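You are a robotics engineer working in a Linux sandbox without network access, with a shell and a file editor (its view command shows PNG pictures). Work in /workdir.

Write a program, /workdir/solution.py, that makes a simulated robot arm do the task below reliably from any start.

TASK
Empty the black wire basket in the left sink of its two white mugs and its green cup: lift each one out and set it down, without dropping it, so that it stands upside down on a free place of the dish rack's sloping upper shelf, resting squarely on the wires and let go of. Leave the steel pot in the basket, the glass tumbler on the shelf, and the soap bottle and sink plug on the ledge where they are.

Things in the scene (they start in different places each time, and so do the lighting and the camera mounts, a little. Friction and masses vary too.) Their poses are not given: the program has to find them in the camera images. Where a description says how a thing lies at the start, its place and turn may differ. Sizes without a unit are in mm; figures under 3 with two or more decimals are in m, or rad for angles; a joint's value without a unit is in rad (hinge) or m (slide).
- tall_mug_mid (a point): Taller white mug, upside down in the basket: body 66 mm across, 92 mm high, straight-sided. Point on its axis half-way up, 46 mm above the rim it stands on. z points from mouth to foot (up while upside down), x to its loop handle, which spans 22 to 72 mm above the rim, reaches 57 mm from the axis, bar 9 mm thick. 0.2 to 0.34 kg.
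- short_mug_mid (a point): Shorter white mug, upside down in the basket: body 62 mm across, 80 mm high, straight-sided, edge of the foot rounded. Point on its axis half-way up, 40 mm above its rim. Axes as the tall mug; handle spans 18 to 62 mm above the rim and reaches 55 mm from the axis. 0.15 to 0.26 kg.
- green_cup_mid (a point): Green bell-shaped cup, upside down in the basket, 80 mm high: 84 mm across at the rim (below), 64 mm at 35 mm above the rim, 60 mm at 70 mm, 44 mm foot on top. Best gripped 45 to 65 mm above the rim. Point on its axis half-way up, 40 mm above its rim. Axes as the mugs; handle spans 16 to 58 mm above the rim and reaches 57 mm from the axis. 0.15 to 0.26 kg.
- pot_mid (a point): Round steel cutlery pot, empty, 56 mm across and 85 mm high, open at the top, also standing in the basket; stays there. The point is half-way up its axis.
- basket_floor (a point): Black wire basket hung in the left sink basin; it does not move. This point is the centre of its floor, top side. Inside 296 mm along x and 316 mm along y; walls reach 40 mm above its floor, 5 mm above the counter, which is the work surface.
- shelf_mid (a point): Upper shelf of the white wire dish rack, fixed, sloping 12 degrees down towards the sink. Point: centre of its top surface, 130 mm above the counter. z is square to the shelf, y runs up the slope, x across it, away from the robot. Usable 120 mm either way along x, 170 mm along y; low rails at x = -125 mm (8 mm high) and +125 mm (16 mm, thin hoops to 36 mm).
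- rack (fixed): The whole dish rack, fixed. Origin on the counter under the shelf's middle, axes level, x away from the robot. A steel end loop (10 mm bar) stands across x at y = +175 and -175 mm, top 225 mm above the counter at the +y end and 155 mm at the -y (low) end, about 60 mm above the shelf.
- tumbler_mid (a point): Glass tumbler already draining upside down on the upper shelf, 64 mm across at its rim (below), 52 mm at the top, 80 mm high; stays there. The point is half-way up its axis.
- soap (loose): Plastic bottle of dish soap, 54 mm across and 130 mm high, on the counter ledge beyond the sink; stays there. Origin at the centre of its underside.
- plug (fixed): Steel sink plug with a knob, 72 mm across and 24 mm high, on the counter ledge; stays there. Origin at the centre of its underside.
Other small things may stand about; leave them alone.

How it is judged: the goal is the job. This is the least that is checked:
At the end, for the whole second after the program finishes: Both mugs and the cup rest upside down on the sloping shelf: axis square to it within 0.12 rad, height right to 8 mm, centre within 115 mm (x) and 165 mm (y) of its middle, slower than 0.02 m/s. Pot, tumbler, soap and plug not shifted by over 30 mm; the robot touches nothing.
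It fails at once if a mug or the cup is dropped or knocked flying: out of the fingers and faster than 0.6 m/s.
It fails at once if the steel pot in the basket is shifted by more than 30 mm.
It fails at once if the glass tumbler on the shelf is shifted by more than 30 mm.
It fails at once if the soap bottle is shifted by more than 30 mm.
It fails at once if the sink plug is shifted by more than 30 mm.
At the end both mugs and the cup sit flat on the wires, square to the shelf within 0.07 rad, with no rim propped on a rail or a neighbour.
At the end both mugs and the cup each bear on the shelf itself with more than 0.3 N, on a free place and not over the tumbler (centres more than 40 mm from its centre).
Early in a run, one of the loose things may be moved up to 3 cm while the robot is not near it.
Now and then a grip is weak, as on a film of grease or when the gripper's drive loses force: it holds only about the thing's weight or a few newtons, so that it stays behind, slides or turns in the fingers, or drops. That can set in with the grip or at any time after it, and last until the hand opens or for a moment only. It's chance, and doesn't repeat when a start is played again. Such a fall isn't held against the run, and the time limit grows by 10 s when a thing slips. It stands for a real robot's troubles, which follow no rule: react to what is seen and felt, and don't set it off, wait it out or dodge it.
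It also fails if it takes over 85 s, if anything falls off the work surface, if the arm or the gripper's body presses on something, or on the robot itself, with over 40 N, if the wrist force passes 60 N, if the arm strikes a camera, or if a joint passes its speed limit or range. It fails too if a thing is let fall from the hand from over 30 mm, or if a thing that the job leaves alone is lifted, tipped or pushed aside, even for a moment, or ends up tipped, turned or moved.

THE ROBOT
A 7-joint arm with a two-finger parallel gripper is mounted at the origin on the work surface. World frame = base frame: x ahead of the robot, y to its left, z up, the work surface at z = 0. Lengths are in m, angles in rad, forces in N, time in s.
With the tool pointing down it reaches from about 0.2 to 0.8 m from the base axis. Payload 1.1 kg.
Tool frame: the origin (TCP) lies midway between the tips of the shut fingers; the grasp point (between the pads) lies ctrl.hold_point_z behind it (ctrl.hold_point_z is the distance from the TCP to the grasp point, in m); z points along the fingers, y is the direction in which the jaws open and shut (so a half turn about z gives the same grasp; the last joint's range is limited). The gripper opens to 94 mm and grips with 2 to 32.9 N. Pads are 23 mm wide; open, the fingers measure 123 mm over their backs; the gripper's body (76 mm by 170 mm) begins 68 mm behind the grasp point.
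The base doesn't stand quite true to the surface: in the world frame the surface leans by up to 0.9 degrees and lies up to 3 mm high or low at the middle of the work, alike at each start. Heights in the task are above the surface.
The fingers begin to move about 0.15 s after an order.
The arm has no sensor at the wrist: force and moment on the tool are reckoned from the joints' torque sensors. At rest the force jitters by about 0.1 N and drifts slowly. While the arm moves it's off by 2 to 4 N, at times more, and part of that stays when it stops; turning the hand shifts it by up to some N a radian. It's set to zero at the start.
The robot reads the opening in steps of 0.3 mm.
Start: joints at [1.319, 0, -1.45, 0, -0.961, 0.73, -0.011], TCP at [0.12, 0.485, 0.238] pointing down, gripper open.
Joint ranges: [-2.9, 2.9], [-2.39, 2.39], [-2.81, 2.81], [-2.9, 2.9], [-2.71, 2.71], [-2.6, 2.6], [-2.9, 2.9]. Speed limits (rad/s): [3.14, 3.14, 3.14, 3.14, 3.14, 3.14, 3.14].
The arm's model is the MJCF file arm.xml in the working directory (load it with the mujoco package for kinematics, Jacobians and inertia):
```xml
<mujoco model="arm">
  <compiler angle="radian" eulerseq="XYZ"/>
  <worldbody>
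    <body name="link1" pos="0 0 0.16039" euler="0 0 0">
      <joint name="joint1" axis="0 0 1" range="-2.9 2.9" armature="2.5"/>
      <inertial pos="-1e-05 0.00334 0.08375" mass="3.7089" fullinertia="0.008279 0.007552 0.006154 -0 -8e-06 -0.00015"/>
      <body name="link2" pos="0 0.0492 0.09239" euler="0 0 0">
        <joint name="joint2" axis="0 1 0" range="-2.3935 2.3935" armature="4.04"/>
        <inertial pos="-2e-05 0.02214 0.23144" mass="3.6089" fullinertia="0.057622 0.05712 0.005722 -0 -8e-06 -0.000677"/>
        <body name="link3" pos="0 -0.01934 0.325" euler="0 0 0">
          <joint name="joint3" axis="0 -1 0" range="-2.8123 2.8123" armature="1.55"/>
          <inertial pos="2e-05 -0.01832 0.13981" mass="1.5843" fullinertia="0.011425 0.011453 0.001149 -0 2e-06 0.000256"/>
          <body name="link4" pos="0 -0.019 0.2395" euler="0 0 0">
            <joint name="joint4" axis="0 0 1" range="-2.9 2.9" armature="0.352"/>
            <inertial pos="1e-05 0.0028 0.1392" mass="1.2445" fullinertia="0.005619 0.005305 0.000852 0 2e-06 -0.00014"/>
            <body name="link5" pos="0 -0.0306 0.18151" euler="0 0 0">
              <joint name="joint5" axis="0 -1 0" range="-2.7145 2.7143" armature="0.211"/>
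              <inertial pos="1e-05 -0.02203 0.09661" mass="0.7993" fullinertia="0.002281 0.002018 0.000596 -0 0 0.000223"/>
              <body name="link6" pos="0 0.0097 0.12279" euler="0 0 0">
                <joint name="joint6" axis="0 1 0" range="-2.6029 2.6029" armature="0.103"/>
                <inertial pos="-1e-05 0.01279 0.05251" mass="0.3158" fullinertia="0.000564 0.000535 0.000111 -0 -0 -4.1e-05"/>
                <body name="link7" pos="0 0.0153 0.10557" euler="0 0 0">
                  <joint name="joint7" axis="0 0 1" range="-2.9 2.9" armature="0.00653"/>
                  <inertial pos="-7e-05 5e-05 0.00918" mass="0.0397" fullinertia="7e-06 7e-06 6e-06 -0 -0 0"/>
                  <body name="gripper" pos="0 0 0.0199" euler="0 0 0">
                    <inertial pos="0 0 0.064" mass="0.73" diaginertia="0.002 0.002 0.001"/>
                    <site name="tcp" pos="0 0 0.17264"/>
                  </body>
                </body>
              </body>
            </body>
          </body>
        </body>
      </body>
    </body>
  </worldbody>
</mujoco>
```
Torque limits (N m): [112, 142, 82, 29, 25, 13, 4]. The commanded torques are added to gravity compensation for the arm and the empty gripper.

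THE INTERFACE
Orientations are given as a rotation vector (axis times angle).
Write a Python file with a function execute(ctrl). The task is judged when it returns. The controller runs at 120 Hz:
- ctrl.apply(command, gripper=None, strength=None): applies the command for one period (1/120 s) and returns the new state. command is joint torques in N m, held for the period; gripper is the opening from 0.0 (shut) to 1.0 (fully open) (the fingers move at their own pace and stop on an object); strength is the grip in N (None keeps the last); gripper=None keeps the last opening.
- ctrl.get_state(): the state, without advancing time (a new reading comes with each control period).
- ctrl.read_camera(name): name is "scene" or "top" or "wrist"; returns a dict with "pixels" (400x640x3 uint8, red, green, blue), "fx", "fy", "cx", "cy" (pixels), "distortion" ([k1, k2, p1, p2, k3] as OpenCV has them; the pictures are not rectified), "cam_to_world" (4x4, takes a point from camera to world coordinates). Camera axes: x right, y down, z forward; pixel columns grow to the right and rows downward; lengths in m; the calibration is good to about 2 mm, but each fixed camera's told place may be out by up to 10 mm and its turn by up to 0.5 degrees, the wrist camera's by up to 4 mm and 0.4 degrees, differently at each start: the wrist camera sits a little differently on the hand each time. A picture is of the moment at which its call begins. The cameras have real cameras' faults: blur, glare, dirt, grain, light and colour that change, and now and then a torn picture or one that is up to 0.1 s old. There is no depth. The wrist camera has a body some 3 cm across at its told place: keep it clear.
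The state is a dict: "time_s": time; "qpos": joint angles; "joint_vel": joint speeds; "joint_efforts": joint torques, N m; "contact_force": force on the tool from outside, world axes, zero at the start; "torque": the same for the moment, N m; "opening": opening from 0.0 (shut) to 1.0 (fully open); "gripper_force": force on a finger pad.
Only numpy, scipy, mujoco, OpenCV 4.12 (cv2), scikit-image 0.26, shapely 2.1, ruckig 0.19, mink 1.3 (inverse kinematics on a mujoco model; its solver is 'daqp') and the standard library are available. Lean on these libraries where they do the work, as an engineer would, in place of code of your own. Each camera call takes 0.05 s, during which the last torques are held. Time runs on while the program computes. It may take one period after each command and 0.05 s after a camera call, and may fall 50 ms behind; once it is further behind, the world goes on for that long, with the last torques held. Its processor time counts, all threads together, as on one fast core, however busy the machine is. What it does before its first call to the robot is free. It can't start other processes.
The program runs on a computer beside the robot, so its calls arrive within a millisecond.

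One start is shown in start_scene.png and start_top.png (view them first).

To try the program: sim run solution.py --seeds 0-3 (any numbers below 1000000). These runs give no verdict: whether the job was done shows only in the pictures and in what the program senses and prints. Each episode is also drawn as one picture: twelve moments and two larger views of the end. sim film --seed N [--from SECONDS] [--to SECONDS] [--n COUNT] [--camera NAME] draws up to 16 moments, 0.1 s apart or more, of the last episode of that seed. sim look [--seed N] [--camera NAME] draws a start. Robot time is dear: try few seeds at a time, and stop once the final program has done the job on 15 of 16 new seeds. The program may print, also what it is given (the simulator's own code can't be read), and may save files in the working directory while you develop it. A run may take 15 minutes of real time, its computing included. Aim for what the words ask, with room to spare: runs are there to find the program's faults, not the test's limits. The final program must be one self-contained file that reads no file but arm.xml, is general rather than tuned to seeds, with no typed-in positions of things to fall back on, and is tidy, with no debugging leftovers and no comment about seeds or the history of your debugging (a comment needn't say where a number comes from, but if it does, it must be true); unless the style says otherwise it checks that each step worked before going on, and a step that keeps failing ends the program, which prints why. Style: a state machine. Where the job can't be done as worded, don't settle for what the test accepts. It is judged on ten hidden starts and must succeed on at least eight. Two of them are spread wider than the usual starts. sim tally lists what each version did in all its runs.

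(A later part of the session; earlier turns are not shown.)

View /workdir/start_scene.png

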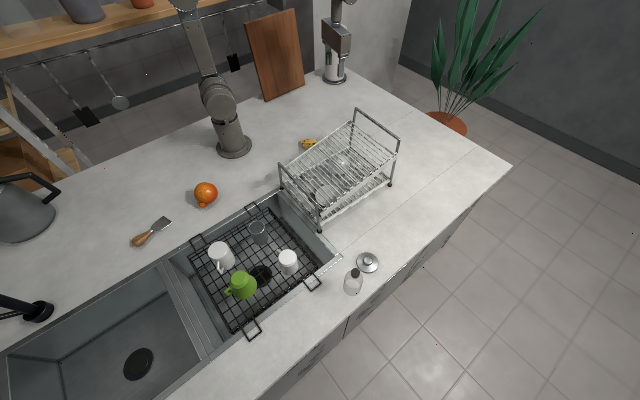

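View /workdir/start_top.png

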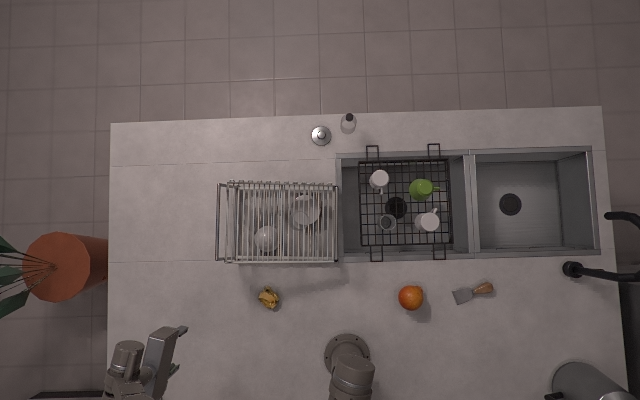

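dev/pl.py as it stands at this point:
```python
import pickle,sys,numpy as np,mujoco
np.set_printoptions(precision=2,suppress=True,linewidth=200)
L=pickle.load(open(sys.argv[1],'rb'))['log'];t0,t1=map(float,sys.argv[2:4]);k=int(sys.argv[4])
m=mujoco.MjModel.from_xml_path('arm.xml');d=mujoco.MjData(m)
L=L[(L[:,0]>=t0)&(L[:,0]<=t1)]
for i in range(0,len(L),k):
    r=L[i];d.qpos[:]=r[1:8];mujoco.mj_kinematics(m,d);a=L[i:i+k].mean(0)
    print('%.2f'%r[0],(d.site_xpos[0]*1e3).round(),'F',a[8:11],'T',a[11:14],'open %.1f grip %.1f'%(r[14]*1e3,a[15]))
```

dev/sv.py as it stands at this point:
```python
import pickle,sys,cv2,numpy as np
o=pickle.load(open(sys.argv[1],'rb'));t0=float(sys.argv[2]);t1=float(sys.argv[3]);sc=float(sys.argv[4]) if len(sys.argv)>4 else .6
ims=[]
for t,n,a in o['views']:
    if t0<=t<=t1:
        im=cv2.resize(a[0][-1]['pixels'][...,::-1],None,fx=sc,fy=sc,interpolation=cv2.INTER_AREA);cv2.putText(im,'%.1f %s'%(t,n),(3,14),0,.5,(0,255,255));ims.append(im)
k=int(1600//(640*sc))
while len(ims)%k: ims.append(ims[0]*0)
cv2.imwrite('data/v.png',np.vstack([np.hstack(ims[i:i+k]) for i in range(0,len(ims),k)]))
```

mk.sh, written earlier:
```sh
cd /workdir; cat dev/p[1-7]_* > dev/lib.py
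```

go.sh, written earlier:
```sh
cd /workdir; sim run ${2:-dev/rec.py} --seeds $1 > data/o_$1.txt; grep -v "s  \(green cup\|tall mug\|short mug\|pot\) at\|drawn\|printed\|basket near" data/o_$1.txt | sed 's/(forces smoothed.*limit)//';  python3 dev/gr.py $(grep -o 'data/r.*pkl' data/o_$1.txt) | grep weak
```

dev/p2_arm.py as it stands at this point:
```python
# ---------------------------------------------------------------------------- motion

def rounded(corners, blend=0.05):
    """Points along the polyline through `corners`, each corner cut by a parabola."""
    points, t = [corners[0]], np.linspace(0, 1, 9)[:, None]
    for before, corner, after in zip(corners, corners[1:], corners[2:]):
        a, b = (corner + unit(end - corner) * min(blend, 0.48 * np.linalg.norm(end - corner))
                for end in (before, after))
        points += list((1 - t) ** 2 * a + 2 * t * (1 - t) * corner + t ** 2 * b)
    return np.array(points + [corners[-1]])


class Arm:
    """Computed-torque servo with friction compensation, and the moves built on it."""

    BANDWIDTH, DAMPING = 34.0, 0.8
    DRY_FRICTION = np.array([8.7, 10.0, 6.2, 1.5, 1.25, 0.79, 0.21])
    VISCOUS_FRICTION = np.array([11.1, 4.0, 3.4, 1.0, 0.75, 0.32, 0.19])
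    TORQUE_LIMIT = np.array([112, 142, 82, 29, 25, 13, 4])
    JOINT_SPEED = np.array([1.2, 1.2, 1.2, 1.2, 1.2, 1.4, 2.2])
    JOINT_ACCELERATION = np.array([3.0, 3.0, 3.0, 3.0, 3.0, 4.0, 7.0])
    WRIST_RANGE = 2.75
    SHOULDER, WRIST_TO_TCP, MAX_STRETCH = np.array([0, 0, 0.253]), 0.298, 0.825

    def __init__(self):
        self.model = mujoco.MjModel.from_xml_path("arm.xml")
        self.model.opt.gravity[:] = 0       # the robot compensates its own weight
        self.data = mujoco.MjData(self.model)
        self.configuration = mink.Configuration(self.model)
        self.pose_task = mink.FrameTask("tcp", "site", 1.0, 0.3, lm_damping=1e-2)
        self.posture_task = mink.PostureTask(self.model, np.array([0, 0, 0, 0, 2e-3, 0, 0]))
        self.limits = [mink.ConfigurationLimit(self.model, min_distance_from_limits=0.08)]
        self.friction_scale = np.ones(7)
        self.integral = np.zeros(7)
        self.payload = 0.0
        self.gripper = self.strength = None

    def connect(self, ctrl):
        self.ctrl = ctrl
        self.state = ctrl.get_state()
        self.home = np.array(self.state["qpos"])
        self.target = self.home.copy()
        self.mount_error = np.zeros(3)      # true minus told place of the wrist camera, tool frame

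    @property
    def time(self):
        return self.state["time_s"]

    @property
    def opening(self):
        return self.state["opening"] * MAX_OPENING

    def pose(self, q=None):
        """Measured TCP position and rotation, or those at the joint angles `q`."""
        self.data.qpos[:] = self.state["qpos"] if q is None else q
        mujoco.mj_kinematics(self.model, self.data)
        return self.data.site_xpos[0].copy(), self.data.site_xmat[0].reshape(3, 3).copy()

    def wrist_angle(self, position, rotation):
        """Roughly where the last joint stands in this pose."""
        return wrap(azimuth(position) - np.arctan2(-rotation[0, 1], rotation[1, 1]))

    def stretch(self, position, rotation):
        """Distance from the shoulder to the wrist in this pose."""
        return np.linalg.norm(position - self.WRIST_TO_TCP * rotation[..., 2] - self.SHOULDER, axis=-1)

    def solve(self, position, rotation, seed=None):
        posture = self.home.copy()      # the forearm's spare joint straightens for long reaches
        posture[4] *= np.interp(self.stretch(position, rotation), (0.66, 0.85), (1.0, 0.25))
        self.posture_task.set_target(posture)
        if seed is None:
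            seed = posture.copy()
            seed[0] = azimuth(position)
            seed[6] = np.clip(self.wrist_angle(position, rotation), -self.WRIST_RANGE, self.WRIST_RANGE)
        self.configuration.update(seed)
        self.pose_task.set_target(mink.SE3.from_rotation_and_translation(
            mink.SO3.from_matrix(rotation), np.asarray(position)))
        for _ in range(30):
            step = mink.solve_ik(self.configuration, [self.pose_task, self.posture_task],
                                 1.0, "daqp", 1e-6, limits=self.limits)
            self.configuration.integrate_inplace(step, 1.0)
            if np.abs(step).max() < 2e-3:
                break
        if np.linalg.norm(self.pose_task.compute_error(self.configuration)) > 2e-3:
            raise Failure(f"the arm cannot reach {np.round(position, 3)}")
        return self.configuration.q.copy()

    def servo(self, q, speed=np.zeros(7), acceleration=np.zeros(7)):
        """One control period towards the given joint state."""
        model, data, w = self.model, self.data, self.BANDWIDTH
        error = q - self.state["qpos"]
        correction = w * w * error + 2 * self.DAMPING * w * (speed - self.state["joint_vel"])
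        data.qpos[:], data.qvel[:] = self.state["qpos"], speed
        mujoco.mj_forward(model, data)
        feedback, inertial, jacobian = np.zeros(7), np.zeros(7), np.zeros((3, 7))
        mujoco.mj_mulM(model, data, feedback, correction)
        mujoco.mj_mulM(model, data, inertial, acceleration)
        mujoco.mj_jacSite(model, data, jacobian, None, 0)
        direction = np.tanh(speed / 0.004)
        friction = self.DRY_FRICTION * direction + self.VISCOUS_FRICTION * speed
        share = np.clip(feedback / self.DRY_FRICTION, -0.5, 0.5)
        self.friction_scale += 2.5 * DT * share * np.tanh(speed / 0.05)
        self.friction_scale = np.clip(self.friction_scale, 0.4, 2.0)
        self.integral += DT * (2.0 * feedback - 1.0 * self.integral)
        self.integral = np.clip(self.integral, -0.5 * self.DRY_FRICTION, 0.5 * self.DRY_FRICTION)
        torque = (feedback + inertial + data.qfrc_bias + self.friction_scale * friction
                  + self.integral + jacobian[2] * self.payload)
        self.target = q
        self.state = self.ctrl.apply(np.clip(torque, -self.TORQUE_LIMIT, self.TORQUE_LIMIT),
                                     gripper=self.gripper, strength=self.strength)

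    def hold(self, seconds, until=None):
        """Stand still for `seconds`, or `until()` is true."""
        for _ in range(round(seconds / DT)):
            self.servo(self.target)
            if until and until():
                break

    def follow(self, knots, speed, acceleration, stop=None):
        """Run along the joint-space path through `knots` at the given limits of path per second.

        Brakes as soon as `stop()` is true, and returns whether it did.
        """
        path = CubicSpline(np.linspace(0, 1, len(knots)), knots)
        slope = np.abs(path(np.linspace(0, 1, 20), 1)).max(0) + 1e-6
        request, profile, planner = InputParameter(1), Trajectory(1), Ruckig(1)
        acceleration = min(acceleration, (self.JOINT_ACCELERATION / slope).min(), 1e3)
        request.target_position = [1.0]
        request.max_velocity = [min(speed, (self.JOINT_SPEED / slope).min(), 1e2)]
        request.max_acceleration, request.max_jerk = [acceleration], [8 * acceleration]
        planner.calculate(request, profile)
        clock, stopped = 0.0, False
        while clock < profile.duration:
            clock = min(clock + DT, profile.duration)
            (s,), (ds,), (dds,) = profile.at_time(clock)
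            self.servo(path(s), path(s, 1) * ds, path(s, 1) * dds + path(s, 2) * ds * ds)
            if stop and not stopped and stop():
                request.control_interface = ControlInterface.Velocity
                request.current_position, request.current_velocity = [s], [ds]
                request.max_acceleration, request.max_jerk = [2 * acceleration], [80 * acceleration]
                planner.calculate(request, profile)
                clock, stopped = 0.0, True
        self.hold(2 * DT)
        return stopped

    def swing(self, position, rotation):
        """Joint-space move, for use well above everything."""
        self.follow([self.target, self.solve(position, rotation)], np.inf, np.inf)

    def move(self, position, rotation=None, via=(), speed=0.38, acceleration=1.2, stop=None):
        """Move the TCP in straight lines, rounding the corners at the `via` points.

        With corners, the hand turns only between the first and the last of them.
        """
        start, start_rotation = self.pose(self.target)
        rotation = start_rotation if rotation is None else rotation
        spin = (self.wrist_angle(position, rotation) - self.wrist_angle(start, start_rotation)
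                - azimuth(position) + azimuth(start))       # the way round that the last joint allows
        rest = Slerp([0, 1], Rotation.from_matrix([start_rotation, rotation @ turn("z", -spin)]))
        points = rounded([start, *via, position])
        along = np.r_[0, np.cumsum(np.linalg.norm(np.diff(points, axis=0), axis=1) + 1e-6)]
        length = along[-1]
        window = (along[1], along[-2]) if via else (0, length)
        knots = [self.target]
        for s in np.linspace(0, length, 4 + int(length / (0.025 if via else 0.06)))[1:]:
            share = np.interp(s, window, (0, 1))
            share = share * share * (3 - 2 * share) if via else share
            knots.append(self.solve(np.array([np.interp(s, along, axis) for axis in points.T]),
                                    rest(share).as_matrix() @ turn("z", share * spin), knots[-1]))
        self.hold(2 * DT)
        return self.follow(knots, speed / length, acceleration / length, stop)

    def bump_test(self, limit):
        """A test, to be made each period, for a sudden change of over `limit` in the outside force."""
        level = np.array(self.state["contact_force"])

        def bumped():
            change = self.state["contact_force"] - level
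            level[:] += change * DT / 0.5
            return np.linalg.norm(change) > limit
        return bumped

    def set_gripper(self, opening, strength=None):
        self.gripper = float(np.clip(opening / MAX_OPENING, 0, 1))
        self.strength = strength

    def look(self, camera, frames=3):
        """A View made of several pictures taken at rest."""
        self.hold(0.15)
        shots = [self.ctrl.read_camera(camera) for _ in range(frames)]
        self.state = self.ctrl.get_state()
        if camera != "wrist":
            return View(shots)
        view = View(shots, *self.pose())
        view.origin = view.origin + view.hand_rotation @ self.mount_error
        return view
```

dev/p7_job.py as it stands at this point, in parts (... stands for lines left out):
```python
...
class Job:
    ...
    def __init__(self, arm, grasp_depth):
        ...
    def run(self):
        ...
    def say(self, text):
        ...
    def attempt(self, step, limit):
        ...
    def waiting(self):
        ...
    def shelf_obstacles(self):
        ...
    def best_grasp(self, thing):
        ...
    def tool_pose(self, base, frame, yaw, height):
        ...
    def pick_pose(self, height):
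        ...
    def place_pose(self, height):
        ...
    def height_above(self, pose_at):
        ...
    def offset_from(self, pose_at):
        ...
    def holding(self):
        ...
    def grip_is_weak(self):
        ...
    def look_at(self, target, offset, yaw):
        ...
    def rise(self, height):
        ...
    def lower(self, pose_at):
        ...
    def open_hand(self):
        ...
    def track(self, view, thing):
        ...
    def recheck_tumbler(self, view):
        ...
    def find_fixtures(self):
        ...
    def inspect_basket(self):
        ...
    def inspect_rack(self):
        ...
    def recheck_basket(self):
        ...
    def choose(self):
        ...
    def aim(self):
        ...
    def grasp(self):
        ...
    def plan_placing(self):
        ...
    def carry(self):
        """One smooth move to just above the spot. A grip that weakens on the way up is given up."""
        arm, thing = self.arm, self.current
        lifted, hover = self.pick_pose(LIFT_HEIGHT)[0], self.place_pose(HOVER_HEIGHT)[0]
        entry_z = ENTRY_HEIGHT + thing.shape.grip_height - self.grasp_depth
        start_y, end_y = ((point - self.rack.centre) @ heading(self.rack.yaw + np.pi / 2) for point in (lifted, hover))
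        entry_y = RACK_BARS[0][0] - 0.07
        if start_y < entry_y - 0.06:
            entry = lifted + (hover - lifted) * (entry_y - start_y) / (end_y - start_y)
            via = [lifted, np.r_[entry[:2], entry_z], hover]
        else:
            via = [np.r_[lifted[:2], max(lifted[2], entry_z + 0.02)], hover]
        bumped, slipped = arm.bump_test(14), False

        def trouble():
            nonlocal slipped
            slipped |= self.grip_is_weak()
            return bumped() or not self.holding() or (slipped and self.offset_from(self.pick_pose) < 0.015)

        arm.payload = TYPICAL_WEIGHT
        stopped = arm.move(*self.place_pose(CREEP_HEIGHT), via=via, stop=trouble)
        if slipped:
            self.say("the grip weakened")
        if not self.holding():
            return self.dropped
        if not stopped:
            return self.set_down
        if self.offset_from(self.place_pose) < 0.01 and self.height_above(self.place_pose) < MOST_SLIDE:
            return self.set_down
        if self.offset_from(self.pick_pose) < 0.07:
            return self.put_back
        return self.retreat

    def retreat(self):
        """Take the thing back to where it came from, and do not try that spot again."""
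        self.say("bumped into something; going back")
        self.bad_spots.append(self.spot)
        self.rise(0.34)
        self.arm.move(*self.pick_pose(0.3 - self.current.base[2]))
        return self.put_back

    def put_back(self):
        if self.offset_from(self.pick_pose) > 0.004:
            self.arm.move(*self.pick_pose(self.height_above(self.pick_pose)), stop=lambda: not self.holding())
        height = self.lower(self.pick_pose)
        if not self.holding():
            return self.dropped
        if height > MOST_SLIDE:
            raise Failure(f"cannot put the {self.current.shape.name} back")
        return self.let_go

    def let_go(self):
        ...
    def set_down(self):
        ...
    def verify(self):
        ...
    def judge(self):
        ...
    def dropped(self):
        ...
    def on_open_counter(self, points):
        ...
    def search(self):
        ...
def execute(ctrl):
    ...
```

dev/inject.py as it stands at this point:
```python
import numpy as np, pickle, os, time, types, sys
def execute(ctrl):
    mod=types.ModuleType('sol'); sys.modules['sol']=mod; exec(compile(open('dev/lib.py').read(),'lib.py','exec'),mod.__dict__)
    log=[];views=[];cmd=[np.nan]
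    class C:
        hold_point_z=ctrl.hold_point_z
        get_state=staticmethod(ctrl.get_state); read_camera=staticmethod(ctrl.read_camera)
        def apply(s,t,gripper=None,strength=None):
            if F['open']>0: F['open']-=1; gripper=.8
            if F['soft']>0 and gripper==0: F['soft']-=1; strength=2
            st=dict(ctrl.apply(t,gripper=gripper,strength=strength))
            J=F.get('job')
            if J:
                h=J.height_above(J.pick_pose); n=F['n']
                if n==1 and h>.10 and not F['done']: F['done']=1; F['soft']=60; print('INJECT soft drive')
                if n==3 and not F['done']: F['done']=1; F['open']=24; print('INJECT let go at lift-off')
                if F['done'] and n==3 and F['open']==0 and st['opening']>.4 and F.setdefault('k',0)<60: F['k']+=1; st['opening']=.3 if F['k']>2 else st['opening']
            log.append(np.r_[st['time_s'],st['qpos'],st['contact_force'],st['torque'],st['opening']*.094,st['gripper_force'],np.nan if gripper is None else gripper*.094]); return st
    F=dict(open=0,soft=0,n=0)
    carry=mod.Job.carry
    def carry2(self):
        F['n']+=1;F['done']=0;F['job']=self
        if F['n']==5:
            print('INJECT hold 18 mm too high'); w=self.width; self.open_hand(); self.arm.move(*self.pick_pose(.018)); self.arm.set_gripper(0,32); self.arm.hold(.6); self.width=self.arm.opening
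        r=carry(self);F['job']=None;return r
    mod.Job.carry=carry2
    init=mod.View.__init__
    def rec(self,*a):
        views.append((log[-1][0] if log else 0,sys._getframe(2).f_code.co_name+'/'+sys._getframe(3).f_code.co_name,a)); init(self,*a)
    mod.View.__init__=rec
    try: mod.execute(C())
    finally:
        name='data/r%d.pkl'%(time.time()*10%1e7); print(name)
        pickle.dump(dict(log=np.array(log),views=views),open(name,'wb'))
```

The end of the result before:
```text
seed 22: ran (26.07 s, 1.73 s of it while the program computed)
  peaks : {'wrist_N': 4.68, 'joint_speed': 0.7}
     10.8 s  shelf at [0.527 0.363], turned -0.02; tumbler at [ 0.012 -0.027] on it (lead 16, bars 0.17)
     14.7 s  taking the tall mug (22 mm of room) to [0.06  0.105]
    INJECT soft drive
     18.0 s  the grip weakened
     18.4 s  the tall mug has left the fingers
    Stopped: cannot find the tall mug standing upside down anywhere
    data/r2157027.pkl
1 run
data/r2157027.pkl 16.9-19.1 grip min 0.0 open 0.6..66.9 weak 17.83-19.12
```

```bash
cd /workdir; python3 dev/pl.py data/r2157027.pkl 17.7 18.6 3; python3 dev/sv.py data/r2157027.pkl 12 30 .8; sim film --seed 22 --from 17.8 --to 19.3 --n 16 --camera wrist
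```

View /workdir/data/v.png

```text
17.70 [ 476. -335.   71.] F [ 0.72  1.36 -3.91] T [ 0.17 -0.05 -0.27] open 66.1 grip 32.0
17.73 [ 476. -335.   80.] F [ 0.28  1.91 -4.3 ] T [ 0.21 -0.11 -0.36] open 66.1 grip 32.0
17.75 [ 476. -335.   89.] F [ 0.79  1.1  -3.09] T [ 0.15 -0.01 -0.23] open 66.1 grip 32.0
17.77 [ 476. -335.   99.] F [ 0.7   1.51 -2.19] T [ 0.21  0.11 -0.29] open 66.1 grip 32.0
17.80 [ 476. -335.  108.] F [ 0.32  1.35 -2.93] T [ 0.17  0.03 -0.26] open 66.1 grip 32.0
17.82 [ 476. -335.  118.] F [-0.11  1.04 -2.06] T [ 0.16  0.13 -0.3 ] open 66.1 grip 11.8
17.85 [ 476. -335.  127.] F [-0.95  0.81 -1.08] T [ 0.1   0.02 -0.5 ] open 66.9 grip 2.0
17.88 [ 477. -333.  135.] F [-0.67  1.78 -0.02] T [ 0.2   0.04 -0.5 ] open 66.9 grip 2.0
17.90 [ 477. -331.  141.] F [-0.02  2.81 -1.39] T [ 0.3  -0.12 -0.48] open 66.9 grip 2.0
17.93 [ 477. -329.  146.] F [-0.16  3.12 -1.23] T [ 0.34 -0.03 -0.4 ] open 66.9 grip 2.0
17.95 [ 477. -328.  149.] F [-0.23  3.59 -1.08] T [ 0.41 -0.   -0.4 ] open 66.9 grip 2.0
17.98 [ 478. -327.  150.] F [ 0.26  3.46 -1.04] T [ 0.39  0.   -0.41] open 66.9 grip 2.0
18.00 [ 478. -327.  151.] F [ 0.53  2.26 -2.4 ] T [ 0.26 -0.05 -0.41] open 66.9 grip 2.0
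18.02 [ 477. -327.  151.] F [-0.82  2.3  -3.92] T [ 0.27  0.14 -0.39] open 66.9 grip 2.0
18.05 [ 478. -327.  151.] F [ 0.77  1.96 -2.47] T [ 0.22 -0.05 -0.32] open 66.9 grip 2.0
18.07 [ 477. -327.  151.] F [-0.08  1.82 -3.18] T [ 0.22  0.   -0.31] open 66.9 grip 2.0
18.10 [ 477. -327.  151.] F [ 0.3   3.13 -3.51] T [ 0.37 -0.05 -0.38] open 66.9 grip 2.0
18.12 [ 477. -327.  151.] F [ 0.51  3.43 -3.5 ] T [ 0.36 -0.13 -0.49] open 66.9 grip 2.0
18.15 [ 477. -328.  151.] F [ 0.19  2.79 -3.38] T [ 0.31 -0.06 -0.43] open 66.9 grip 2.0
18.18 [ 477. -330.  151.] F [ 0.39  2.7  -2.95] T [ 0.32 -0.01 -0.48] open 66.7 grip 2.0
18.20 [ 477. -331.  151.] F [ 0.61  2.55 -2.77] T [ 0.31  0.01 -0.5 ] open 66.7 grip 2.0
18.23 [ 477. -332.  151.] F [ 0.87  2.5  -2.53] T [ 0.31  0.04 -0.55] open 66.7 grip 2.0
18.25 [ 477. -334.  151.] F [ 1.    2.36 -2.06] T [ 0.3   0.1  -0.57] open 66.7 grip 2.0
18.27 [ 477. -334.  151.] F [ 1.29  2.22 -1.99] T [ 0.28  0.07 -0.56] open 66.7 grip 2.0
18.30 [ 477. -335.  150.] F [ 1.72  2.51 -1.62] T [ 0.31  0.05 -0.56] open 66.4 grip 1.9
18.32 [ 477. -335.  151.] F [0.42 0.77 0.23] T [ 0.12  0.25 -0.5 ] open 65.0 grip 4.1
18.35 [ 477. -335.  150.] F [0.57 2.59 0.38] T [ 0.32  0.23 -0.46] open 55.2 grip 0.1
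18.38 [ 477. -335.  151.] F [2.09 2.68 2.2 ] T [ 0.33  0.04 -0.46] open 44.8 grip 0.0
18.40 [ 477. -335.  151.] F [1.33 2.07 0.76] T [ 0.29  0.08 -0.47] open 34.7 grip 0.0
18.43 [ 477. -335.  150.] F [1.58 2.97 0.88] T [ 0.37  0.06 -0.52] open 24.4 grip 0.0
18.45 [ 477. -335.  151.] F [1.62 2.31 1.53] T [ 0.3   0.   -0.51] open 14.8 grip 0.0
18.48 [ 477. -335.  151.] F [ 1.91  2.43 -0.2 ] T [ 0.3  -0.06 -0.46] open 8.7 grip 0.0
18.50 [ 477. -335.  151.] F [ 1.97  1.94 -0.01] T [ 0.26 -0.06 -0.42] open 5.3 grip 0.0
18.52 [ 477. -335.  152.] F [ 2.57  1.53 -0.23] T [ 0.2  -0.17 -0.34] open 3.1 grip 0.0
18.55 [ 477. -335.  153.] F [ 2.91  1.18 -0.51] T [ 0.16 -0.23 -0.3 ] open 1.7 grip 0.0
18.57 [ 477. -335.  155.] F [ 2.54  1.09 -1.05] T [ 0.14 -0.27 -0.26] open 1.1 grip 0.0
18.60 [ 477. -335.  158.] F [ 2.37  1.55 -1.45] T [ 0.15 -0.36 -0.33] open 0.6 grip 0.0
picture: /workdir/pics/part_0_22.png
```

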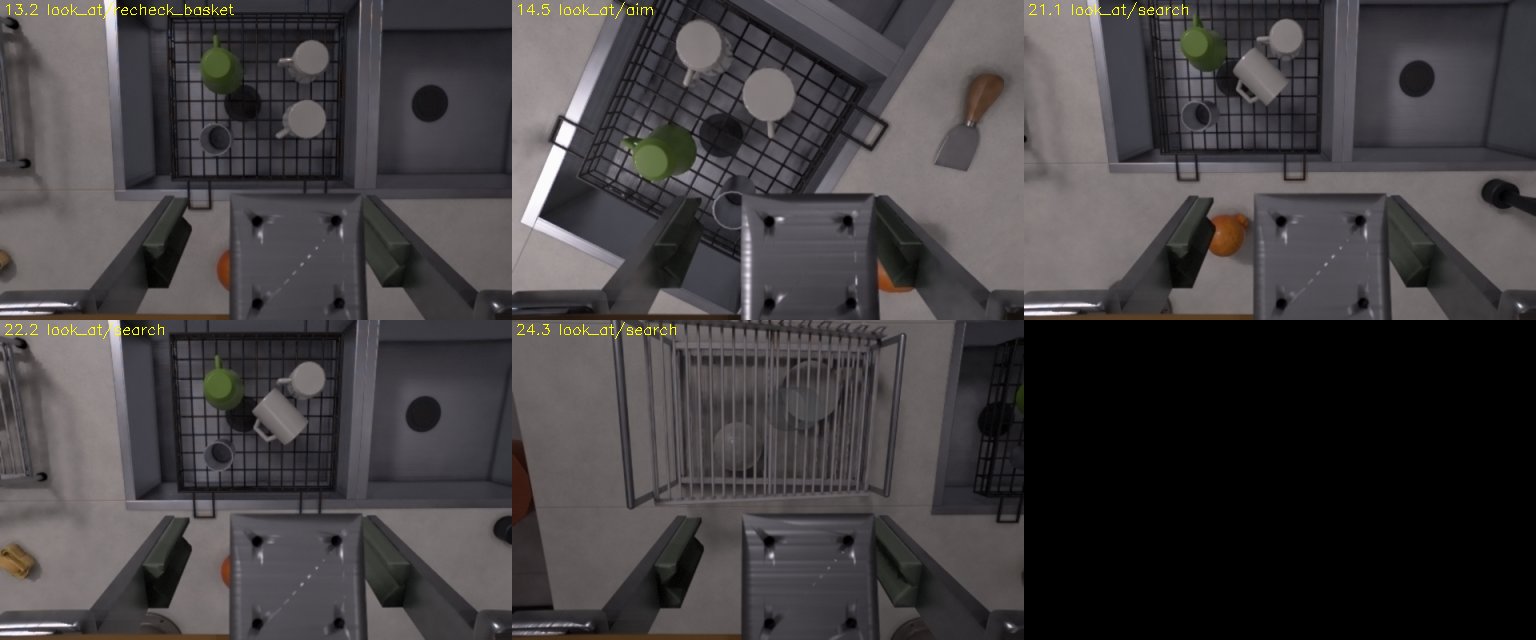

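```bash
cd /workdir; python3 - <<'E'
s=open('dev/p2_arm.py').read()
a=s.index("    def follow"); b=s.index("    def swing")
s=s[:a]+'''    def follow(self, knots, speed, acceleration, stop=None, turn_back=None, back_to=0.0):
        """Run along the joint-space path through `knots`; lengths are shares of that path.

        Brakes as soon as `stop()` is true. If `turn_back()` is true while the start is still the
        nearer end, hurries back to `back_to`. Returns whether the move was cut short.
        """
        path = CubicSpline(np.linspace(0, 1, len(knots)), knots)
        slope = np.abs(path(np.linspace(0, 1, 40), 1)).max(0) + 1e-6
        request, profile, planner = InputParameter(1), Trajectory(1), Ruckig(1)
        acceleration = min(acceleration, (self.JOINT_ACCELERATION / slope).min(), 1e3)
        request.target_position = [1.0]
        request.max_velocity = [min(speed, (self.JOINT_SPEED / slope).min(), 1e2)]
        request.max_acceleration, request.max_jerk = [acceleration], [8 * acceleration]
        planner.calculate(request, profile)
        clock, cut_short = 0.0, False
        while clock < profile.duration:
            clock = min(clock + DT, profile.duration)
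            (s,), (ds,), (dds,) = profile.at_time(clock)
            self.servo(path(s), path(s, 1) * ds, path(s, 1) * dds + path(s, 2) * ds * ds)
            if stop and stop():
                request.control_interface, stop, turn_back = ControlInterface.Velocity, None, None
            elif turn_back and turn_back() and s < 0.4:
                request.target_position, turn_back = [min(s, back_to)], None
            else:
                continue
            request.current_position, request.current_velocity = [s], [ds]
            request.max_acceleration, request.max_jerk = [3 * acceleration], [80 * acceleration]
            planner.calculate(request, profile)
            clock, cut_short = 0.0, True
        self.hold(2 * DT)
        return cut_short

'''+s[b:]
s=s.replace("speed=0.38, acceleration=1.2, stop=None):","speed=0.38, stop=None, turn_back=None, back_to=0.0):").replace("return self.follow(knots, speed / length, acceleration / length, stop)","return self.follow(knots, speed / length, self.TCP_ACCELERATION / length, stop, turn_back, back_to / length)").replace("    WRIST_RANGE = 2.75\n","    TCP_ACCELERATION = 1.2\n    WRIST_RANGE = 2.75\n")
open('dev/p2_arm.py','w').write(s)
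s=open('dev/p7_job.py').read()
a=s.index("        bumped, slipped ="); b=s.index("        if not self.holding():\n            return self.dropped\n        if not stopped")
s=s[:a]+'''        bumped = arm.bump_test(14)
        arm.payload = TYPICAL_WEIGHT
        stopped = arm.move(*self.place_pose(CREEP_HEIGHT), via=via, stop=lambda: bumped() or not self.holding(),
                           turn_back=self.grip_is_weak, back_to=CREEP_HEIGHT - 0.01)
'''+s[b:]
s=s.replace("A grip that weakens on the way up is given up.","If the grip weakens, it makes for the nearer end.")
s=s.replace('''    def put_back(self):
''','''    def put_back(self):
        self.say(f"putting the {self.current.shape.name} back to grip it afresh")
''')
open('dev/p7_job.py','w').write(s)
s=open('dev/inject.py').read()
s=s.replace("if F['soft']>0 and gripper==0: F['soft']-=1; strength=2","if gripper!=0: F['soft']=0\n            if F['soft']>0: F['soft']-=1; strength=2").replace("F['soft']=60","F['soft']=600")
open('dev/inject.py','w').write(s)
E
sh dev/mk.sh; sh dev/go.sh 22 dev/inject.py
```

```text
seed 22: ran (61.88 s, 1.52 s of it while the program computed)
  peaks : {'wrist_N': 8.9, 'joint_speed': 0.7}
     10.8 s  shelf at [0.527 0.363], turned -0.02; tumbler at [ 0.012 -0.027] on it (lead 16, bars 0.17)
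     14.7 s  taking the tall mug (22 mm of room) to [0.06  0.105]
    INJECT soft drive
     18.4 s  putting the tall mug back to grip it afresh
     22.0 s  the tall mug has moved by [ 0.008 -0.01 ]
     22.0 s  taking the tall mug (20 mm of room) to [0.06  0.105]
     29.0 s  touched down at +6 mm
     31.5 s  the tall mug stands 3 mm from its spot
     32.9 s  taking the green cup (40 mm of room) to [-0.045  0.075]
    INJECT let go at lift-off
     35.7 s  the green cup has left the fingers
     38.6 s  the green cup stands on the basket at [ 0.559 -0.194]
     40.0 s  taking the green cup (45 mm of room) to [-0.045  0.075]
     46.3 s  touched down at +5 mm
     48.5 s  the green cup stands 1 mm from its spot
     50.0 s  taking the short mug (31 mm of room) to [-0.06  -0.105]
    INJECT hold 18 mm too high
     57.1 s  touched down at +23 mm
     60.4 s  the short mug stands 4 mm from its spot
     60.4 s  both mugs and the cup stand on the shelf
    data/r2158841.pkl
1 run
data/r2158841.pkl 16.9-19.6 grip min 1.6 open 65.0..66.9 weak 17.84-19.62
data/r2158841.pkl 53.3-58.0 grip min 2.8 open 61.9..63.0 weak 57.10-57.99
```

```bash
cd /workdir; cp dev/lib.py solution.py; cat -n solution.py | sed -n 1,470p
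```

```bash
cd /workdir; sleep 1; cat -n dev/lib.py | sed -n '470,$p' | head -330
```

```bash
cd /workdir; sleep 1; cat -n dev/lib.py | sed -n '800,$p'; awk 'length>120{print FILENAME": "FNR": "length}' dev/lib.py
```

```text
     1	"""Move two mugs and a cup from the sink basket to the dish rack's sloping shelf."""
     2	from collections import Counter
     3	from dataclasses import dataclass
     4	
     5	import cv2
     6	import mink
     7	import mujoco
     8	import numpy as np
     9	from ruckig import ControlInterface, InputParameter, Ruckig, Trajectory
    10	from scipy.interpolate import CubicSpline
    11	from scipy.ndimage import gaussian_filter1d, maximum_filter1d
    12	from scipy.spatial.transform import Rotation, Slerp
    13	
    14	cv2.setNumThreads(1)
    15	
    16	DT = 1 / 120
    17	UP = np.array([0.0, 0.0, 1.0])
    18	MAX_OPENING = 0.094
    19	FINGER_THICKNESS = 0.0145
    20	GRIP_FORCE = 32.0
    21	SEATING_FORCE = 3.0
    22	TYPICAL_WEIGHT = 2.2
    23	RELEASE_PLAY = 0.008        # how far each finger backs off to let go
    24	BODY_CORNERS = np.array([(x, y, 0) for x in (-0.038, 0.038) for y in (-0.085, 0.085)])
    25	LIFT_HEIGHT = 0.155         # of the rim above what it stood on, where the carry turns towards the rack
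    26	ENTRY_HEIGHT = 0.230        # of the rim above the counter, on passing the rack's low end
    27	HOVER_HEIGHT = 0.138        # of the rim above the shelf, where the carry turns down
    28	CREEP_HEIGHT = 0.040        # below this it is lowered by feel
    29	MOST_SLIDE = 0.055          # a touch any higher is an obstacle, not a thing that slid in the fingers
    30	HANDLE_ANGLES = np.radians(np.arange(0, 360, 4))
    31	RACK_VIEWS = ((0, -0.14, 0.44), (-0.10, 0, 0.44), (0, 0.13, 0.44),
    32	              (-0.08, 0.20, 0.42), (0.06, 0.04, 0.44), (-0.08, -0.22, 0.40))
    33	
    34	BASKET_HALF = np.array([0.148, 0.158])
    35	BASKET_FLOOR = -0.035
    36	BASKET_RIM = 0.005
    37	HANGER_REACH, HANGER_SPAN = 0.204, (0.088, 0.129)     # the basket's hangers, in x and y
    38	SHELF_HEIGHT = 0.130
    39	SHELF_SLOPE = np.radians(12)
    40	SHELF_HALF = np.array([0.120, 0.170])
    41	RAILS_X, LOOPS_Y = 0.122, (-0.160, 0.170)     # inner edges, in the shelf frame
    42	BAR_HALF_LENGTH = 0.114
    43	RACK_BARS = ((-0.175, 0.150), (0.175, 0.220))   # y and z of the end loops' top bars
    44	
    45	
    46	@dataclass(frozen=True)
    47	class Shape:
    48	    """A thing that is round about its axis. Heights are above the edge it stands on."""
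    49	    name: str
    50	    profile: tuple              # (height, radius) pairs from the bottom up
    51	    handle: tuple = None        # lowest height, highest height, reach from the axis
    52	    grip_height: float = None
    53	
    54	    @property
    55	    def height(self):
    56	        return self.profile[-1][0]
    57	
    58	    @property
    59	    def radius(self):
    60	        return max(radius for _, radius in self.profile)
    61	
    62	    def radius_at(self, height):
    63	        return np.interp(height, *zip(*self.profile))
    64	
    65	
    66	TALL_MUG = Shape("tall mug", ((0, 0.033), (0.092, 0.033)), (0.022, 0.072, 0.057), 0.058)
    67	SHORT_MUG = Shape("short mug", ((0, 0.031), (0.075, 0.031), (0.080, 0.029)), (0.018, 0.062, 0.055), 0.053)
    68	CUP = Shape("green cup", ((0, 0.042), (0.035, 0.032), (0.070, 0.030), (0.080, 0.022)),
    69	            (0.016, 0.058, 0.057), 0.053)
    70	TUMBLER = Shape("tumbler", ((0, 0.032), (0.080, 0.026)))
    71	POT = Shape("pot", ((0, 0.028), (0.085, 0.028)))
    72	
    73	
    74	class Failure(Exception):
    75	    """A step cannot be completed; the message says why."""
    76	
    77	
    78	def wrap(angle):
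    79	    return (angle + np.pi) % (2 * np.pi) - np.pi
    80	
    81	
    82	def unit(v):
    83	    return v / np.linalg.norm(v, axis=-1, keepdims=True)
    84	
    85	
    86	def azimuth(point):
    87	    return np.arctan2(point[1], point[0])
    88	
    89	
    90	def heading(angle):
    91	    """Level unit vector(s) at the given angle(s) from the x axis."""
    92	    return np.stack([np.cos(angle), np.sin(angle), np.zeros_like(angle)], -1)
    93	
    94	
    95	def turn(axis, angle):
    96	    return Rotation.from_euler(axis, angle).as_matrix()
    97	
    98	
    99	def hand_down(yaw):
   100	    """Tool pointing down, the wrist camera on the side that `yaw` points to."""
   101	    return turn("z", yaw) @ np.diag([-1.0, 1.0, -1.0])
   102	
   103	
   104	# ---------------------------------------------------------------------------- motion
   105	
   106	def rounded(corners, blend=0.05):
   107	    """Points along the polyline through `corners`, each corner cut by a parabola."""
   108	    points, t = [corners[0]], np.linspace(0, 1, 9)[:, None]
   109	    for before, corner, after in zip(corners, corners[1:], corners[2:]):
   110	        a, b = (corner + unit(end - corner) * min(blend, 0.48 * np.linalg.norm(end - corner))
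   111	                for end in (before, after))
   112	        points += list((1 - t) ** 2 * a + 2 * t * (1 - t) * corner + t ** 2 * b)
   113	    return np.array(points + [corners[-1]])
   114	
   115	
   116	class Arm:
   117	    """Computed-torque servo with friction compensation, and the moves built on it."""
   118	
   119	    BANDWIDTH, DAMPING = 34.0, 0.8
   120	    DRY_FRICTION = np.array([8.7, 10.0, 6.2, 1.5, 1.25, 0.79, 0.21])
   121	    VISCOUS_FRICTION = np.array([11.1, 4.0, 3.4, 1.0, 0.75, 0.32, 0.19])
   122	    TORQUE_LIMIT = np.array([112, 142, 82, 29, 25, 13, 4])
   123	    JOINT_SPEED = np.array([1.2, 1.2, 1.2, 1.2, 1.2, 1.4, 2.2])
   124	    JOINT_ACCELERATION = np.array([3.0, 3.0, 3.0, 3.0, 3.0, 4.0, 7.0])
   125	    TCP_ACCELERATION = 1.2
   126	    WRIST_RANGE = 2.75
   127	    SHOULDER, WRIST_TO_TCP, MAX_STRETCH = np.array([0, 0, 0.253]), 0.298, 0.825
   128	
   129	    def __init__(self):
   130	        self.model = mujoco.MjModel.from_xml_path("arm.xml")
   131	        self.model.opt.gravity[:] = 0       # the robot compensates its own weight
   132	        self.data = mujoco.MjData(self.model)
   133	        self.configuration = mink.Configuration(self.model)
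   134	        self.pose_task = mink.FrameTask("tcp", "site", 1.0, 0.3, lm_damping=1e-2)
   135	        self.posture_task = mink.PostureTask(self.model, np.array([0, 0, 0, 0, 2e-3, 0, 0]))
   136	        self.limits = [mink.ConfigurationLimit(self.model, min_distance_from_limits=0.08)]
   137	        self.friction_scale = np.ones(7)
   138	        self.integral = np.zeros(7)
   139	        self.payload = 0.0
   140	        self.gripper = self.strength = None
   141	
   142	    def connect(self, ctrl):
   143	        self.ctrl = ctrl
   144	        self.state = ctrl.get_state()
   145	        self.home = np.array(self.state["qpos"])
   146	        self.target = self.home.copy()
   147	        self.mount_error = np.zeros(3)      # true minus told place of the wrist camera, tool frame
   148	
   149	    @property
   150	    def time(self):
   151	        return self.state["time_s"]
   152	
   153	    @property
   154	    def opening(self):
   155	        return self.state["opening"] * MAX_OPENING
   156	
   157	    def pose(self, q=None):
   158	        """Measured TCP position and rotation, or those at the joint angles `q`."""
   159	        self.data.qpos[:] = self.state["qpos"] if q is None else q
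   160	        mujoco.mj_kinematics(self.model, self.data)
   161	        return self.data.site_xpos[0].copy(), self.data.site_xmat[0].reshape(3, 3).copy()
   162	
   163	    def wrist_angle(self, position, rotation):
   164	        """Roughly where the last joint stands in this pose."""
   165	        return wrap(azimuth(position) - np.arctan2(-rotation[0, 1], rotation[1, 1]))
   166	
   167	    def stretch(self, position, rotation):
   168	        """Distance from the shoulder to the wrist in this pose."""
   169	        return np.linalg.norm(position - self.WRIST_TO_TCP * rotation[..., 2] - self.SHOULDER, axis=-1)
   170	
   171	    def solve(self, position, rotation, seed=None):
   172	        posture = self.home.copy()      # the forearm's spare joint straightens for long reaches
   173	        posture[4] *= np.interp(self.stretch(position, rotation), (0.66, 0.85), (1.0, 0.25))
   174	        self.posture_task.set_target(posture)
   175	        if seed is None:
   176	            seed = posture.copy()
   177	            seed[0] = azimuth(position)
   178	            seed[6] = np.clip(self.wrist_angle(position, rotation), -self.WRIST_RANGE, self.WRIST_RANGE)
   179	        self.configuration.update(seed)
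   180	        self.pose_task.set_target(mink.SE3.from_rotation_and_translation(
   181	            mink.SO3.from_matrix(rotation), np.asarray(position)))
   182	        for _ in range(30):
   183	            step = mink.solve_ik(self.configuration, [self.pose_task, self.posture_task],
   184	                                 1.0, "daqp", 1e-6, limits=self.limits)
   185	            self.configuration.integrate_inplace(step, 1.0)
   186	            if np.abs(step).max() < 2e-3:
   187	                break
   188	        if np.linalg.norm(self.pose_task.compute_error(self.configuration)) > 2e-3:
   189	            raise Failure(f"the arm cannot reach {np.round(position, 3)}")
   190	        return self.configuration.q.copy()
   191	
   192	    def servo(self, q, speed=np.zeros(7), acceleration=np.zeros(7)):
   193	        """One control period towards the given joint state."""
   194	        model, data, w = self.model, self.data, self.BANDWIDTH
   195	        error = q - self.state["qpos"]
   196	        correction = w * w * error + 2 * self.DAMPING * w * (speed - self.state["joint_vel"])
   197	        data.qpos[:], data.qvel[:] = self.state["qpos"], speed
   198	        mujoco.mj_forward(model, data)
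   199	        feedback, inertial, jacobian = np.zeros(7), np.zeros(7), np.zeros((3, 7))
   200	        mujoco.mj_mulM(model, data, feedback, correction)
   201	        mujoco.mj_mulM(model, data, inertial, acceleration)
   202	        mujoco.mj_jacSite(model, data, jacobian, None, 0)
   203	        direction = np.tanh(speed / 0.004)
   204	        friction = self.DRY_FRICTION * direction + self.VISCOUS_FRICTION * speed
   205	        share = np.clip(feedback / self.DRY_FRICTION, -0.5, 0.5)
   206	        self.friction_scale += 2.5 * DT * share * np.tanh(speed / 0.05)
   207	        self.friction_scale = np.clip(self.friction_scale, 0.4, 2.0)
   208	        self.integral += DT * (2.0 * feedback - 1.0 * self.integral)
   209	        self.integral = np.clip(self.integral, -0.5 * self.DRY_FRICTION, 0.5 * self.DRY_FRICTION)
   210	        torque = (feedback + inertial + data.qfrc_bias + self.friction_scale * friction
   211	                  + self.integral + jacobian[2] * self.payload)
   212	        self.target = q
   213	        self.state = self.ctrl.apply(np.clip(torque, -self.TORQUE_LIMIT, self.TORQUE_LIMIT),
   214	                                     gripper=self.gripper, strength=self.strength)
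   215	
   216	    def hold(self, seconds, until=None):
   217	        """Stand still for `seconds`, or `until()` is true."""
   218	        for _ in range(round(seconds / DT)):
   219	            self.servo(self.target)
   220	            if until and until():
   221	                break
   222	
   223	    def follow(self, knots, speed, acceleration, stop=None, turn_back=None, back_to=0.0):
   224	        """Run along the joint-space path through `knots`; lengths are shares of that path.
   225	
   226	        Brakes as soon as `stop()` is true. If `turn_back()` is true while the start is still the
   227	        nearer end, hurries back to `back_to`. Returns whether the move was cut short.
   228	        """
   229	        path = CubicSpline(np.linspace(0, 1, len(knots)), knots)
   230	        slope = np.abs(path(np.linspace(0, 1, 40), 1)).max(0) + 1e-6
   231	        request, profile, planner = InputParameter(1), Trajectory(1), Ruckig(1)
   232	        acceleration = min(acceleration, (self.JOINT_ACCELERATION / slope).min(), 1e3)
   233	        request.target_position = [1.0]
   234	        request.max_velocity = [min(speed, (self.JOINT_SPEED / slope).min(), 1e2)]
   235	        request.max_acceleration, request.max_jerk = [acceleration], [8 * acceleration]
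   236	        planner.calculate(request, profile)
   237	        clock, cut_short = 0.0, False
   238	        while clock < profile.duration:
   239	            clock = min(clock + DT, profile.duration)
   240	            (s,), (ds,), (dds,) = profile.at_time(clock)
   241	            self.servo(path(s), path(s, 1) * ds, path(s, 1) * dds + path(s, 2) * ds * ds)
   242	            if stop and stop():
   243	                request.control_interface, stop, turn_back = ControlInterface.Velocity, None, None
   244	            elif turn_back and turn_back() and s < 0.4:
   245	                request.target_position, turn_back = [min(s, back_to)], None
   246	            else:
   247	                continue
   248	            request.current_position, request.current_velocity = [s], [ds]
   249	            request.max_acceleration, request.max_jerk = [3 * acceleration], [80 * acceleration]
   250	            planner.calculate(request, profile)
   251	            clock, cut_short = 0.0, True
   252	        self.hold(2 * DT)
   253	        return cut_short
   254	
   255	    def swing(self, position, rotation):
   256	        """Joint-space move, for use well above everything."""
   257	        self.follow([self.target, self.solve(position, rotation)], np.inf, np.inf)
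   258	
   259	    def move(self, position, rotation=None, via=(), speed=0.38, stop=None, turn_back=None, back_to=0.0):
   260	        """Move the TCP in straight lines, rounding the corners at the `via` points.
   261	
   262	        With corners, the hand turns only between the first and the last of them.
   263	        """
   264	        start, start_rotation = self.pose(self.target)
   265	        rotation = start_rotation if rotation is None else rotation
   266	        spin = (self.wrist_angle(position, rotation) - self.wrist_angle(start, start_rotation)
   267	                - azimuth(position) + azimuth(start))       # the way round that the last joint allows
   268	        rest = Slerp([0, 1], Rotation.from_matrix([start_rotation, rotation @ turn("z", -spin)]))
   269	        points = rounded([start, *via, position])
   270	        along = np.r_[0, np.cumsum(np.linalg.norm(np.diff(points, axis=0), axis=1) + 1e-6)]
   271	        length = along[-1]
   272	        window = (along[1], along[-2]) if via else (0, length)
   273	        knots = [self.target]
   274	        for s in np.linspace(0, length, 4 + int(length / (0.025 if via else 0.06)))[1:]:
   275	            share = np.interp(s, window, (0, 1))
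   276	            share = share * share * (3 - 2 * share) if via else share
   277	            knots.append(self.solve(np.array([np.interp(s, along, axis) for axis in points.T]),
   278	                                    rest(share).as_matrix() @ turn("z", share * spin), knots[-1]))
   279	        self.hold(2 * DT)
   280	        return self.follow(knots, speed / length, self.TCP_ACCELERATION / length, stop, turn_back, back_to / length)
   281	
   282	    def bump_test(self, limit):
   283	        """A test, to be made each period, for a sudden change of over `limit` in the outside force."""
   284	        level = np.array(self.state["contact_force"])
   285	
   286	        def bumped():
   287	            change = self.state["contact_force"] - level
   288	            level[:] += change * DT / 0.5
   289	            return np.linalg.norm(change) > limit
   290	        return bumped
   291	
   292	    def set_gripper(self, opening, strength=None):
   293	        self.gripper = float(np.clip(opening / MAX_OPENING, 0, 1))
   294	        self.strength = strength
   295	
   296	    def look(self, camera, frames=3):
   297	        """A View made of several pictures taken at rest."""
   298	        self.hold(0.15)
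   299	        shots = [self.ctrl.read_camera(camera) for _ in range(frames)]
   300	        self.state = self.ctrl.get_state()
   301	        if camera != "wrist":
   302	            return View(shots)
   303	        view = View(shots, *self.pose())
   304	        view.origin = view.origin + view.hand_rotation @ self.mount_error
   305	        return view
   306	
   307	
   308	# ---------------------------------------------------------------------------- vision
   309	
   310	def smooth(image, sigma):
   311	    return cv2.GaussianBlur(image, (0, 0), sigma)
   312	
   313	
   314	def peak(score):
   315	    return np.unravel_index(np.argmax(score), score.shape)
   316	
   317	
   318	def grid(centre, half, step):
   319	    """Level grid of points about `centre`; array axis 0 runs along x, axis 1 along y."""
   320	    axes = [np.arange(-round(h / step), round(h / step) + 1) * step for h in np.broadcast_to(half, 2)]
   321	    x, y = np.meshgrid(*axes, indexing="ij")
   322	    return np.stack([x, y, np.zeros_like(x)], -1) + centre
   323	
   324	
   325	class View:
   326	    """A picture, with exposure and grain evened out over a few frames, and its geometry."""
   327	
   328	    CLEAR_ROWS = 228      # the wrist camera sees the hand below this row
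   329	
   330	    def __init__(self, shots, hand_position=None, hand_rotation=None):
   331	        frames = [shot["pixels"].astype(np.float32) for shot in shots]
   332	        gains = np.array([frame[::4, ::4].mean((0, 1)) for frame in frames])
   333	        frames = [frame * (np.median(gains, 0) / gain) for frame, gain in zip(frames, gains)]
   334	        a, b, c = frames[0], frames[len(frames) // 2], frames[-1]
   335	        self.log = np.log(np.maximum(np.minimum(a, b), np.minimum(np.maximum(a, b), c)) + 6)
   336	        self.light = self.log.mean(2)
   337	        self.green = self.log[..., 1] - 0.5 * (self.log[..., 0] + self.log[..., 2])
   338	        self.green -= np.median(self.green[::4, ::4])
   339	        shot = shots[-1]
   340	        self.matrix = np.array([[shot["fx"], 0, shot["cx"]], [0, shot["fy"], shot["cy"]], [0, 0, 1]])
   341	        self.distortion = np.array(shot["distortion"], float)
   342	        pose = np.array(shot["cam_to_world"], float)
   343	        self.origin, self.rotation = pose[:3, 3], pose[:3, :3]
   344	        self.hand_position, self.hand_rotation = hand_position, hand_rotation
   345	        self.rows = len(self.light) if hand_position is None else self.CLEAR_ROWS
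   346	
   347	    def project(self, points):
   348	        """Pixels of world points. Vectorised, as cv2.projectPoints is slow on large grids."""
   349	        local = (points - self.origin).astype(np.float32) @ self.rotation.astype(np.float32)
   350	        depth = np.maximum(local[..., 2], 1e-3)
   351	        x, y = local[..., 0] / depth, local[..., 1] / depth
   352	        k1, k2, p1, p2, k3 = self.distortion.tolist()
   353	        (fx, _, cx), (_, fy, cy), _ = self.matrix.tolist()
   354	        r = np.minimum(x * x + y * y, 1.6)
   355	        radial = 1 + r * (k1 + r * (k2 + r * k3))
   356	        return np.stack([fx * (x * radial + 2 * p1 * x * y + p2 * (r + 2 * x * x)) + cx,
   357	                         fy * (y * radial + 2 * p2 * x * y + p1 * (r + 2 * y * y)) + cy], -1)
   358	
   359	    def sample(self, image, points):
   360	        """Values of `image` at a 2-D array of world points, and which of them are in clear view."""
   361	        pixels = self.project(points)
   362	        seen = ((pixels > 1) & (pixels < [image.shape[1] - 2, self.rows - 2])).all(-1)
   363	        return cv2.remap(image, pixels, None, cv2.INTER_LINEAR, borderMode=cv2.BORDER_REPLICATE), seen
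   364	
   365	
   366	@dataclass
   367	class Rack:
   368	    centre: np.ndarray      # middle of the shelf's top surface
   369	    yaw: float
   370	    match: float = 0.0      # how well the end loops' bars were seen
   371	
   372	    @property
   373	    def rotation(self):
   374	        return turn("z", self.yaw) @ turn("x", SHELF_SLOPE)
   375	
   376	    @property
   377	    def normal(self):
   378	        return self.rotation[:, 2]
   379	
   380	    def to_world(self, points):
   381	        return points @ self.rotation.T + self.centre
   382	
   383	    def to_shelf(self, points):
   384	        return (points - self.centre) @ self.rotation
   385	
   386	
   387	def workspace_grid(height, step):
   388	    """Everything ahead of the robot that is within its reach."""
   389	    return grid(np.array([0.5, 0.0, height]), (0.4, 0.75), step)
   390	
   391	
   392	def find_basket(view, near=None):
   393	    """Centre of the basket's rim, by matching its black rim and four hangers as a line drawing."""
   394	    step = 0.004
   395	    points = workspace_grid(BASKET_RIM, step) if near is None else grid(near, 0.26, step)
   396	    light, seen = view.sample(smooth(view.light, 0.7), points)
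   397	    wires = smooth(cv2.morphologyEx(light, cv2.MORPH_BLACKHAT, np.ones((5, 5), np.uint8)) * seen, 0.8)
   398	    darkness = np.percentile(light, 75) - cv2.blur(light, (60, 60))
   399	    half = round(HANGER_REACH / step) + 10
   400	    x, y = BASKET_HALF + 0.002
   401	    rim = [[(-x, -y), (-x, y), (x, y), (x, -y), (-x, -y)]]
   402	    hangers = [[[(i * x, j * HANGER_SPAN[0]), (i * HANGER_REACH, j * HANGER_SPAN[0]),
   403	                 (i * HANGER_REACH, j * HANGER_SPAN[1]), (i * x, j * HANGER_SPAN[1])]]
   404	               for i in (-1, 1) for j in (-1, 1)]
   405	    scores = []
   406	    for yaw in np.radians([-4, -2, 0, 2, 4]):
   407	        parts = []
   408	        for lines in [rim] + hangers:
   409	            drawing = np.zeros((2 * half + 1,) * 2, np.float32)
   410	            pixels = (np.array(lines) @ turn("z", yaw)[:2, :2].T / step + half)[..., ::-1]
   411	            cv2.polylines(drawing, np.round(pixels).astype(np.int32), False, 1.0)
   412	            parts.append(cv2.filter2D(wires, -1, drawing / drawing.sum()))
   413	        scores.append(np.sqrt(np.maximum(parts, 0)).sum(0))
   414	    likely = np.clip(darkness, 0, 0.4) if near is None else np.linalg.norm(points - near, axis=-1) < 0.03
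   415	    return points[peak(np.max(scores, 0) * likely)]
   416	
   417	
   418	def wire_direction(light, weight):
   419	    """Angle from array axis 0 of the stripes in a rectified picture."""
   420	    gx, gy = cv2.Scharr(light, -1, 0, 1), cv2.Scharr(light, -1, 1, 0)
   421	    doubled = (gy - 1j * gx) ** 2
   422	    angle = 0.0
   423	    for tolerance in (0.8, 0.3, 0.2):
   424	        near = np.abs(np.angle(doubled * np.exp(-2j * angle))) < tolerance
   425	        angle = 0.5 * np.angle((doubled * weight * near).sum())
   426	    return float(angle)
   427	
   428	
   429	def find_rack(top, basket):
   430	    """Rough pose of the rack: the shelf-sized patch that is striped across y in all its parts."""
   431	    step = 0.003
   432	    points = workspace_grid(SHELF_HEIGHT, step)
   433	    light, _ = top.sample(top.light, points)
   434	    fine = light - smooth(light, 2.0)
   435	    across, along = (np.minimum(np.abs(np.gradient(fine, axis=axis)), 0.03) for axis in (1, 0))
   436	    stripes = (across - along) * (np.abs(points - basket)[..., :2] > BASKET_HALF).any(-1)
   437	    nx, ny = np.round(2 * SHELF_HALF / step / (3, 9)).astype(int)
   438	    part = np.sqrt(np.maximum(cv2.blur(stripes, (ny, nx)), 0))
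   439	    parts = [np.roll(part, (i * nx, j * ny), (0, 1)) for i in range(-1, 2) for j in range(-4, 5)]
   440	    score, candidates = np.mean(parts, 0) - np.std(parts, 0), []
   441	    for _ in range(4):
   442	        centre = points[peak(score)]
   443	        inside = (np.abs(points - centre)[..., :2] < 0.8 * SHELF_HALF).all(-1)
   444	        rack = refine_rack([top], Rack(centre, wire_direction(smooth(light, 0.7), inside)), 0.08)
   445	        candidates.append((rack.match ** 2 * score.max(), rack))
   446	        score[np.linalg.norm(points - centre, axis=-1) < 0.08] = 0
   447	    return max(candidates, key=lambda candidate: candidate[0])[1]
   448	
   449	
   450	def refine_rack(views, rack, reach):
   451	    """Turn from the wires, place from the top bars of the end loops."""
   452	    step = 0.001
   453	    turns = []
   454	    for view in views:
   455	        light, seen = view.sample(view.light, rack.to_world(grid(np.zeros(3), (0.08, 0.12), 0.002)))
   456	        turns.append(wire_direction(smooth(light, 0.7), seen))
   457	    yaw = rack.yaw + np.median(turns)
   458	    level, foot = turn("z", yaw), rack.centre * [1, 1, 0]
   459	
   460	    score = 0
   461	    for view in views:
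   462	        for y, z in RACK_BARS:
   463	            points = grid(np.array([0, y, z]), (0.06, reach + 0.05), step)[::4] @ level.T + foot
   464	            light, seen = view.sample(view.light, points)
   465	            edge = np.minimum(np.abs(np.gradient(light.mean(0))) * (seen.mean(0) > 0.5), 0.08)
   466	            edge = maximum_filter1d(edge, 3)
   467	            score = score + np.sqrt(np.roll(edge, 5) * np.roll(edge, -5))[50:-50]
   468	            if y > 0:       # beyond the high bar there is only bare counter
   469	                score = score + (edge - np.roll(maximum_filter1d(edge, 30), -28))[50:-50]
   470	    score = gaussian_filter1d(score, 1.5)
```

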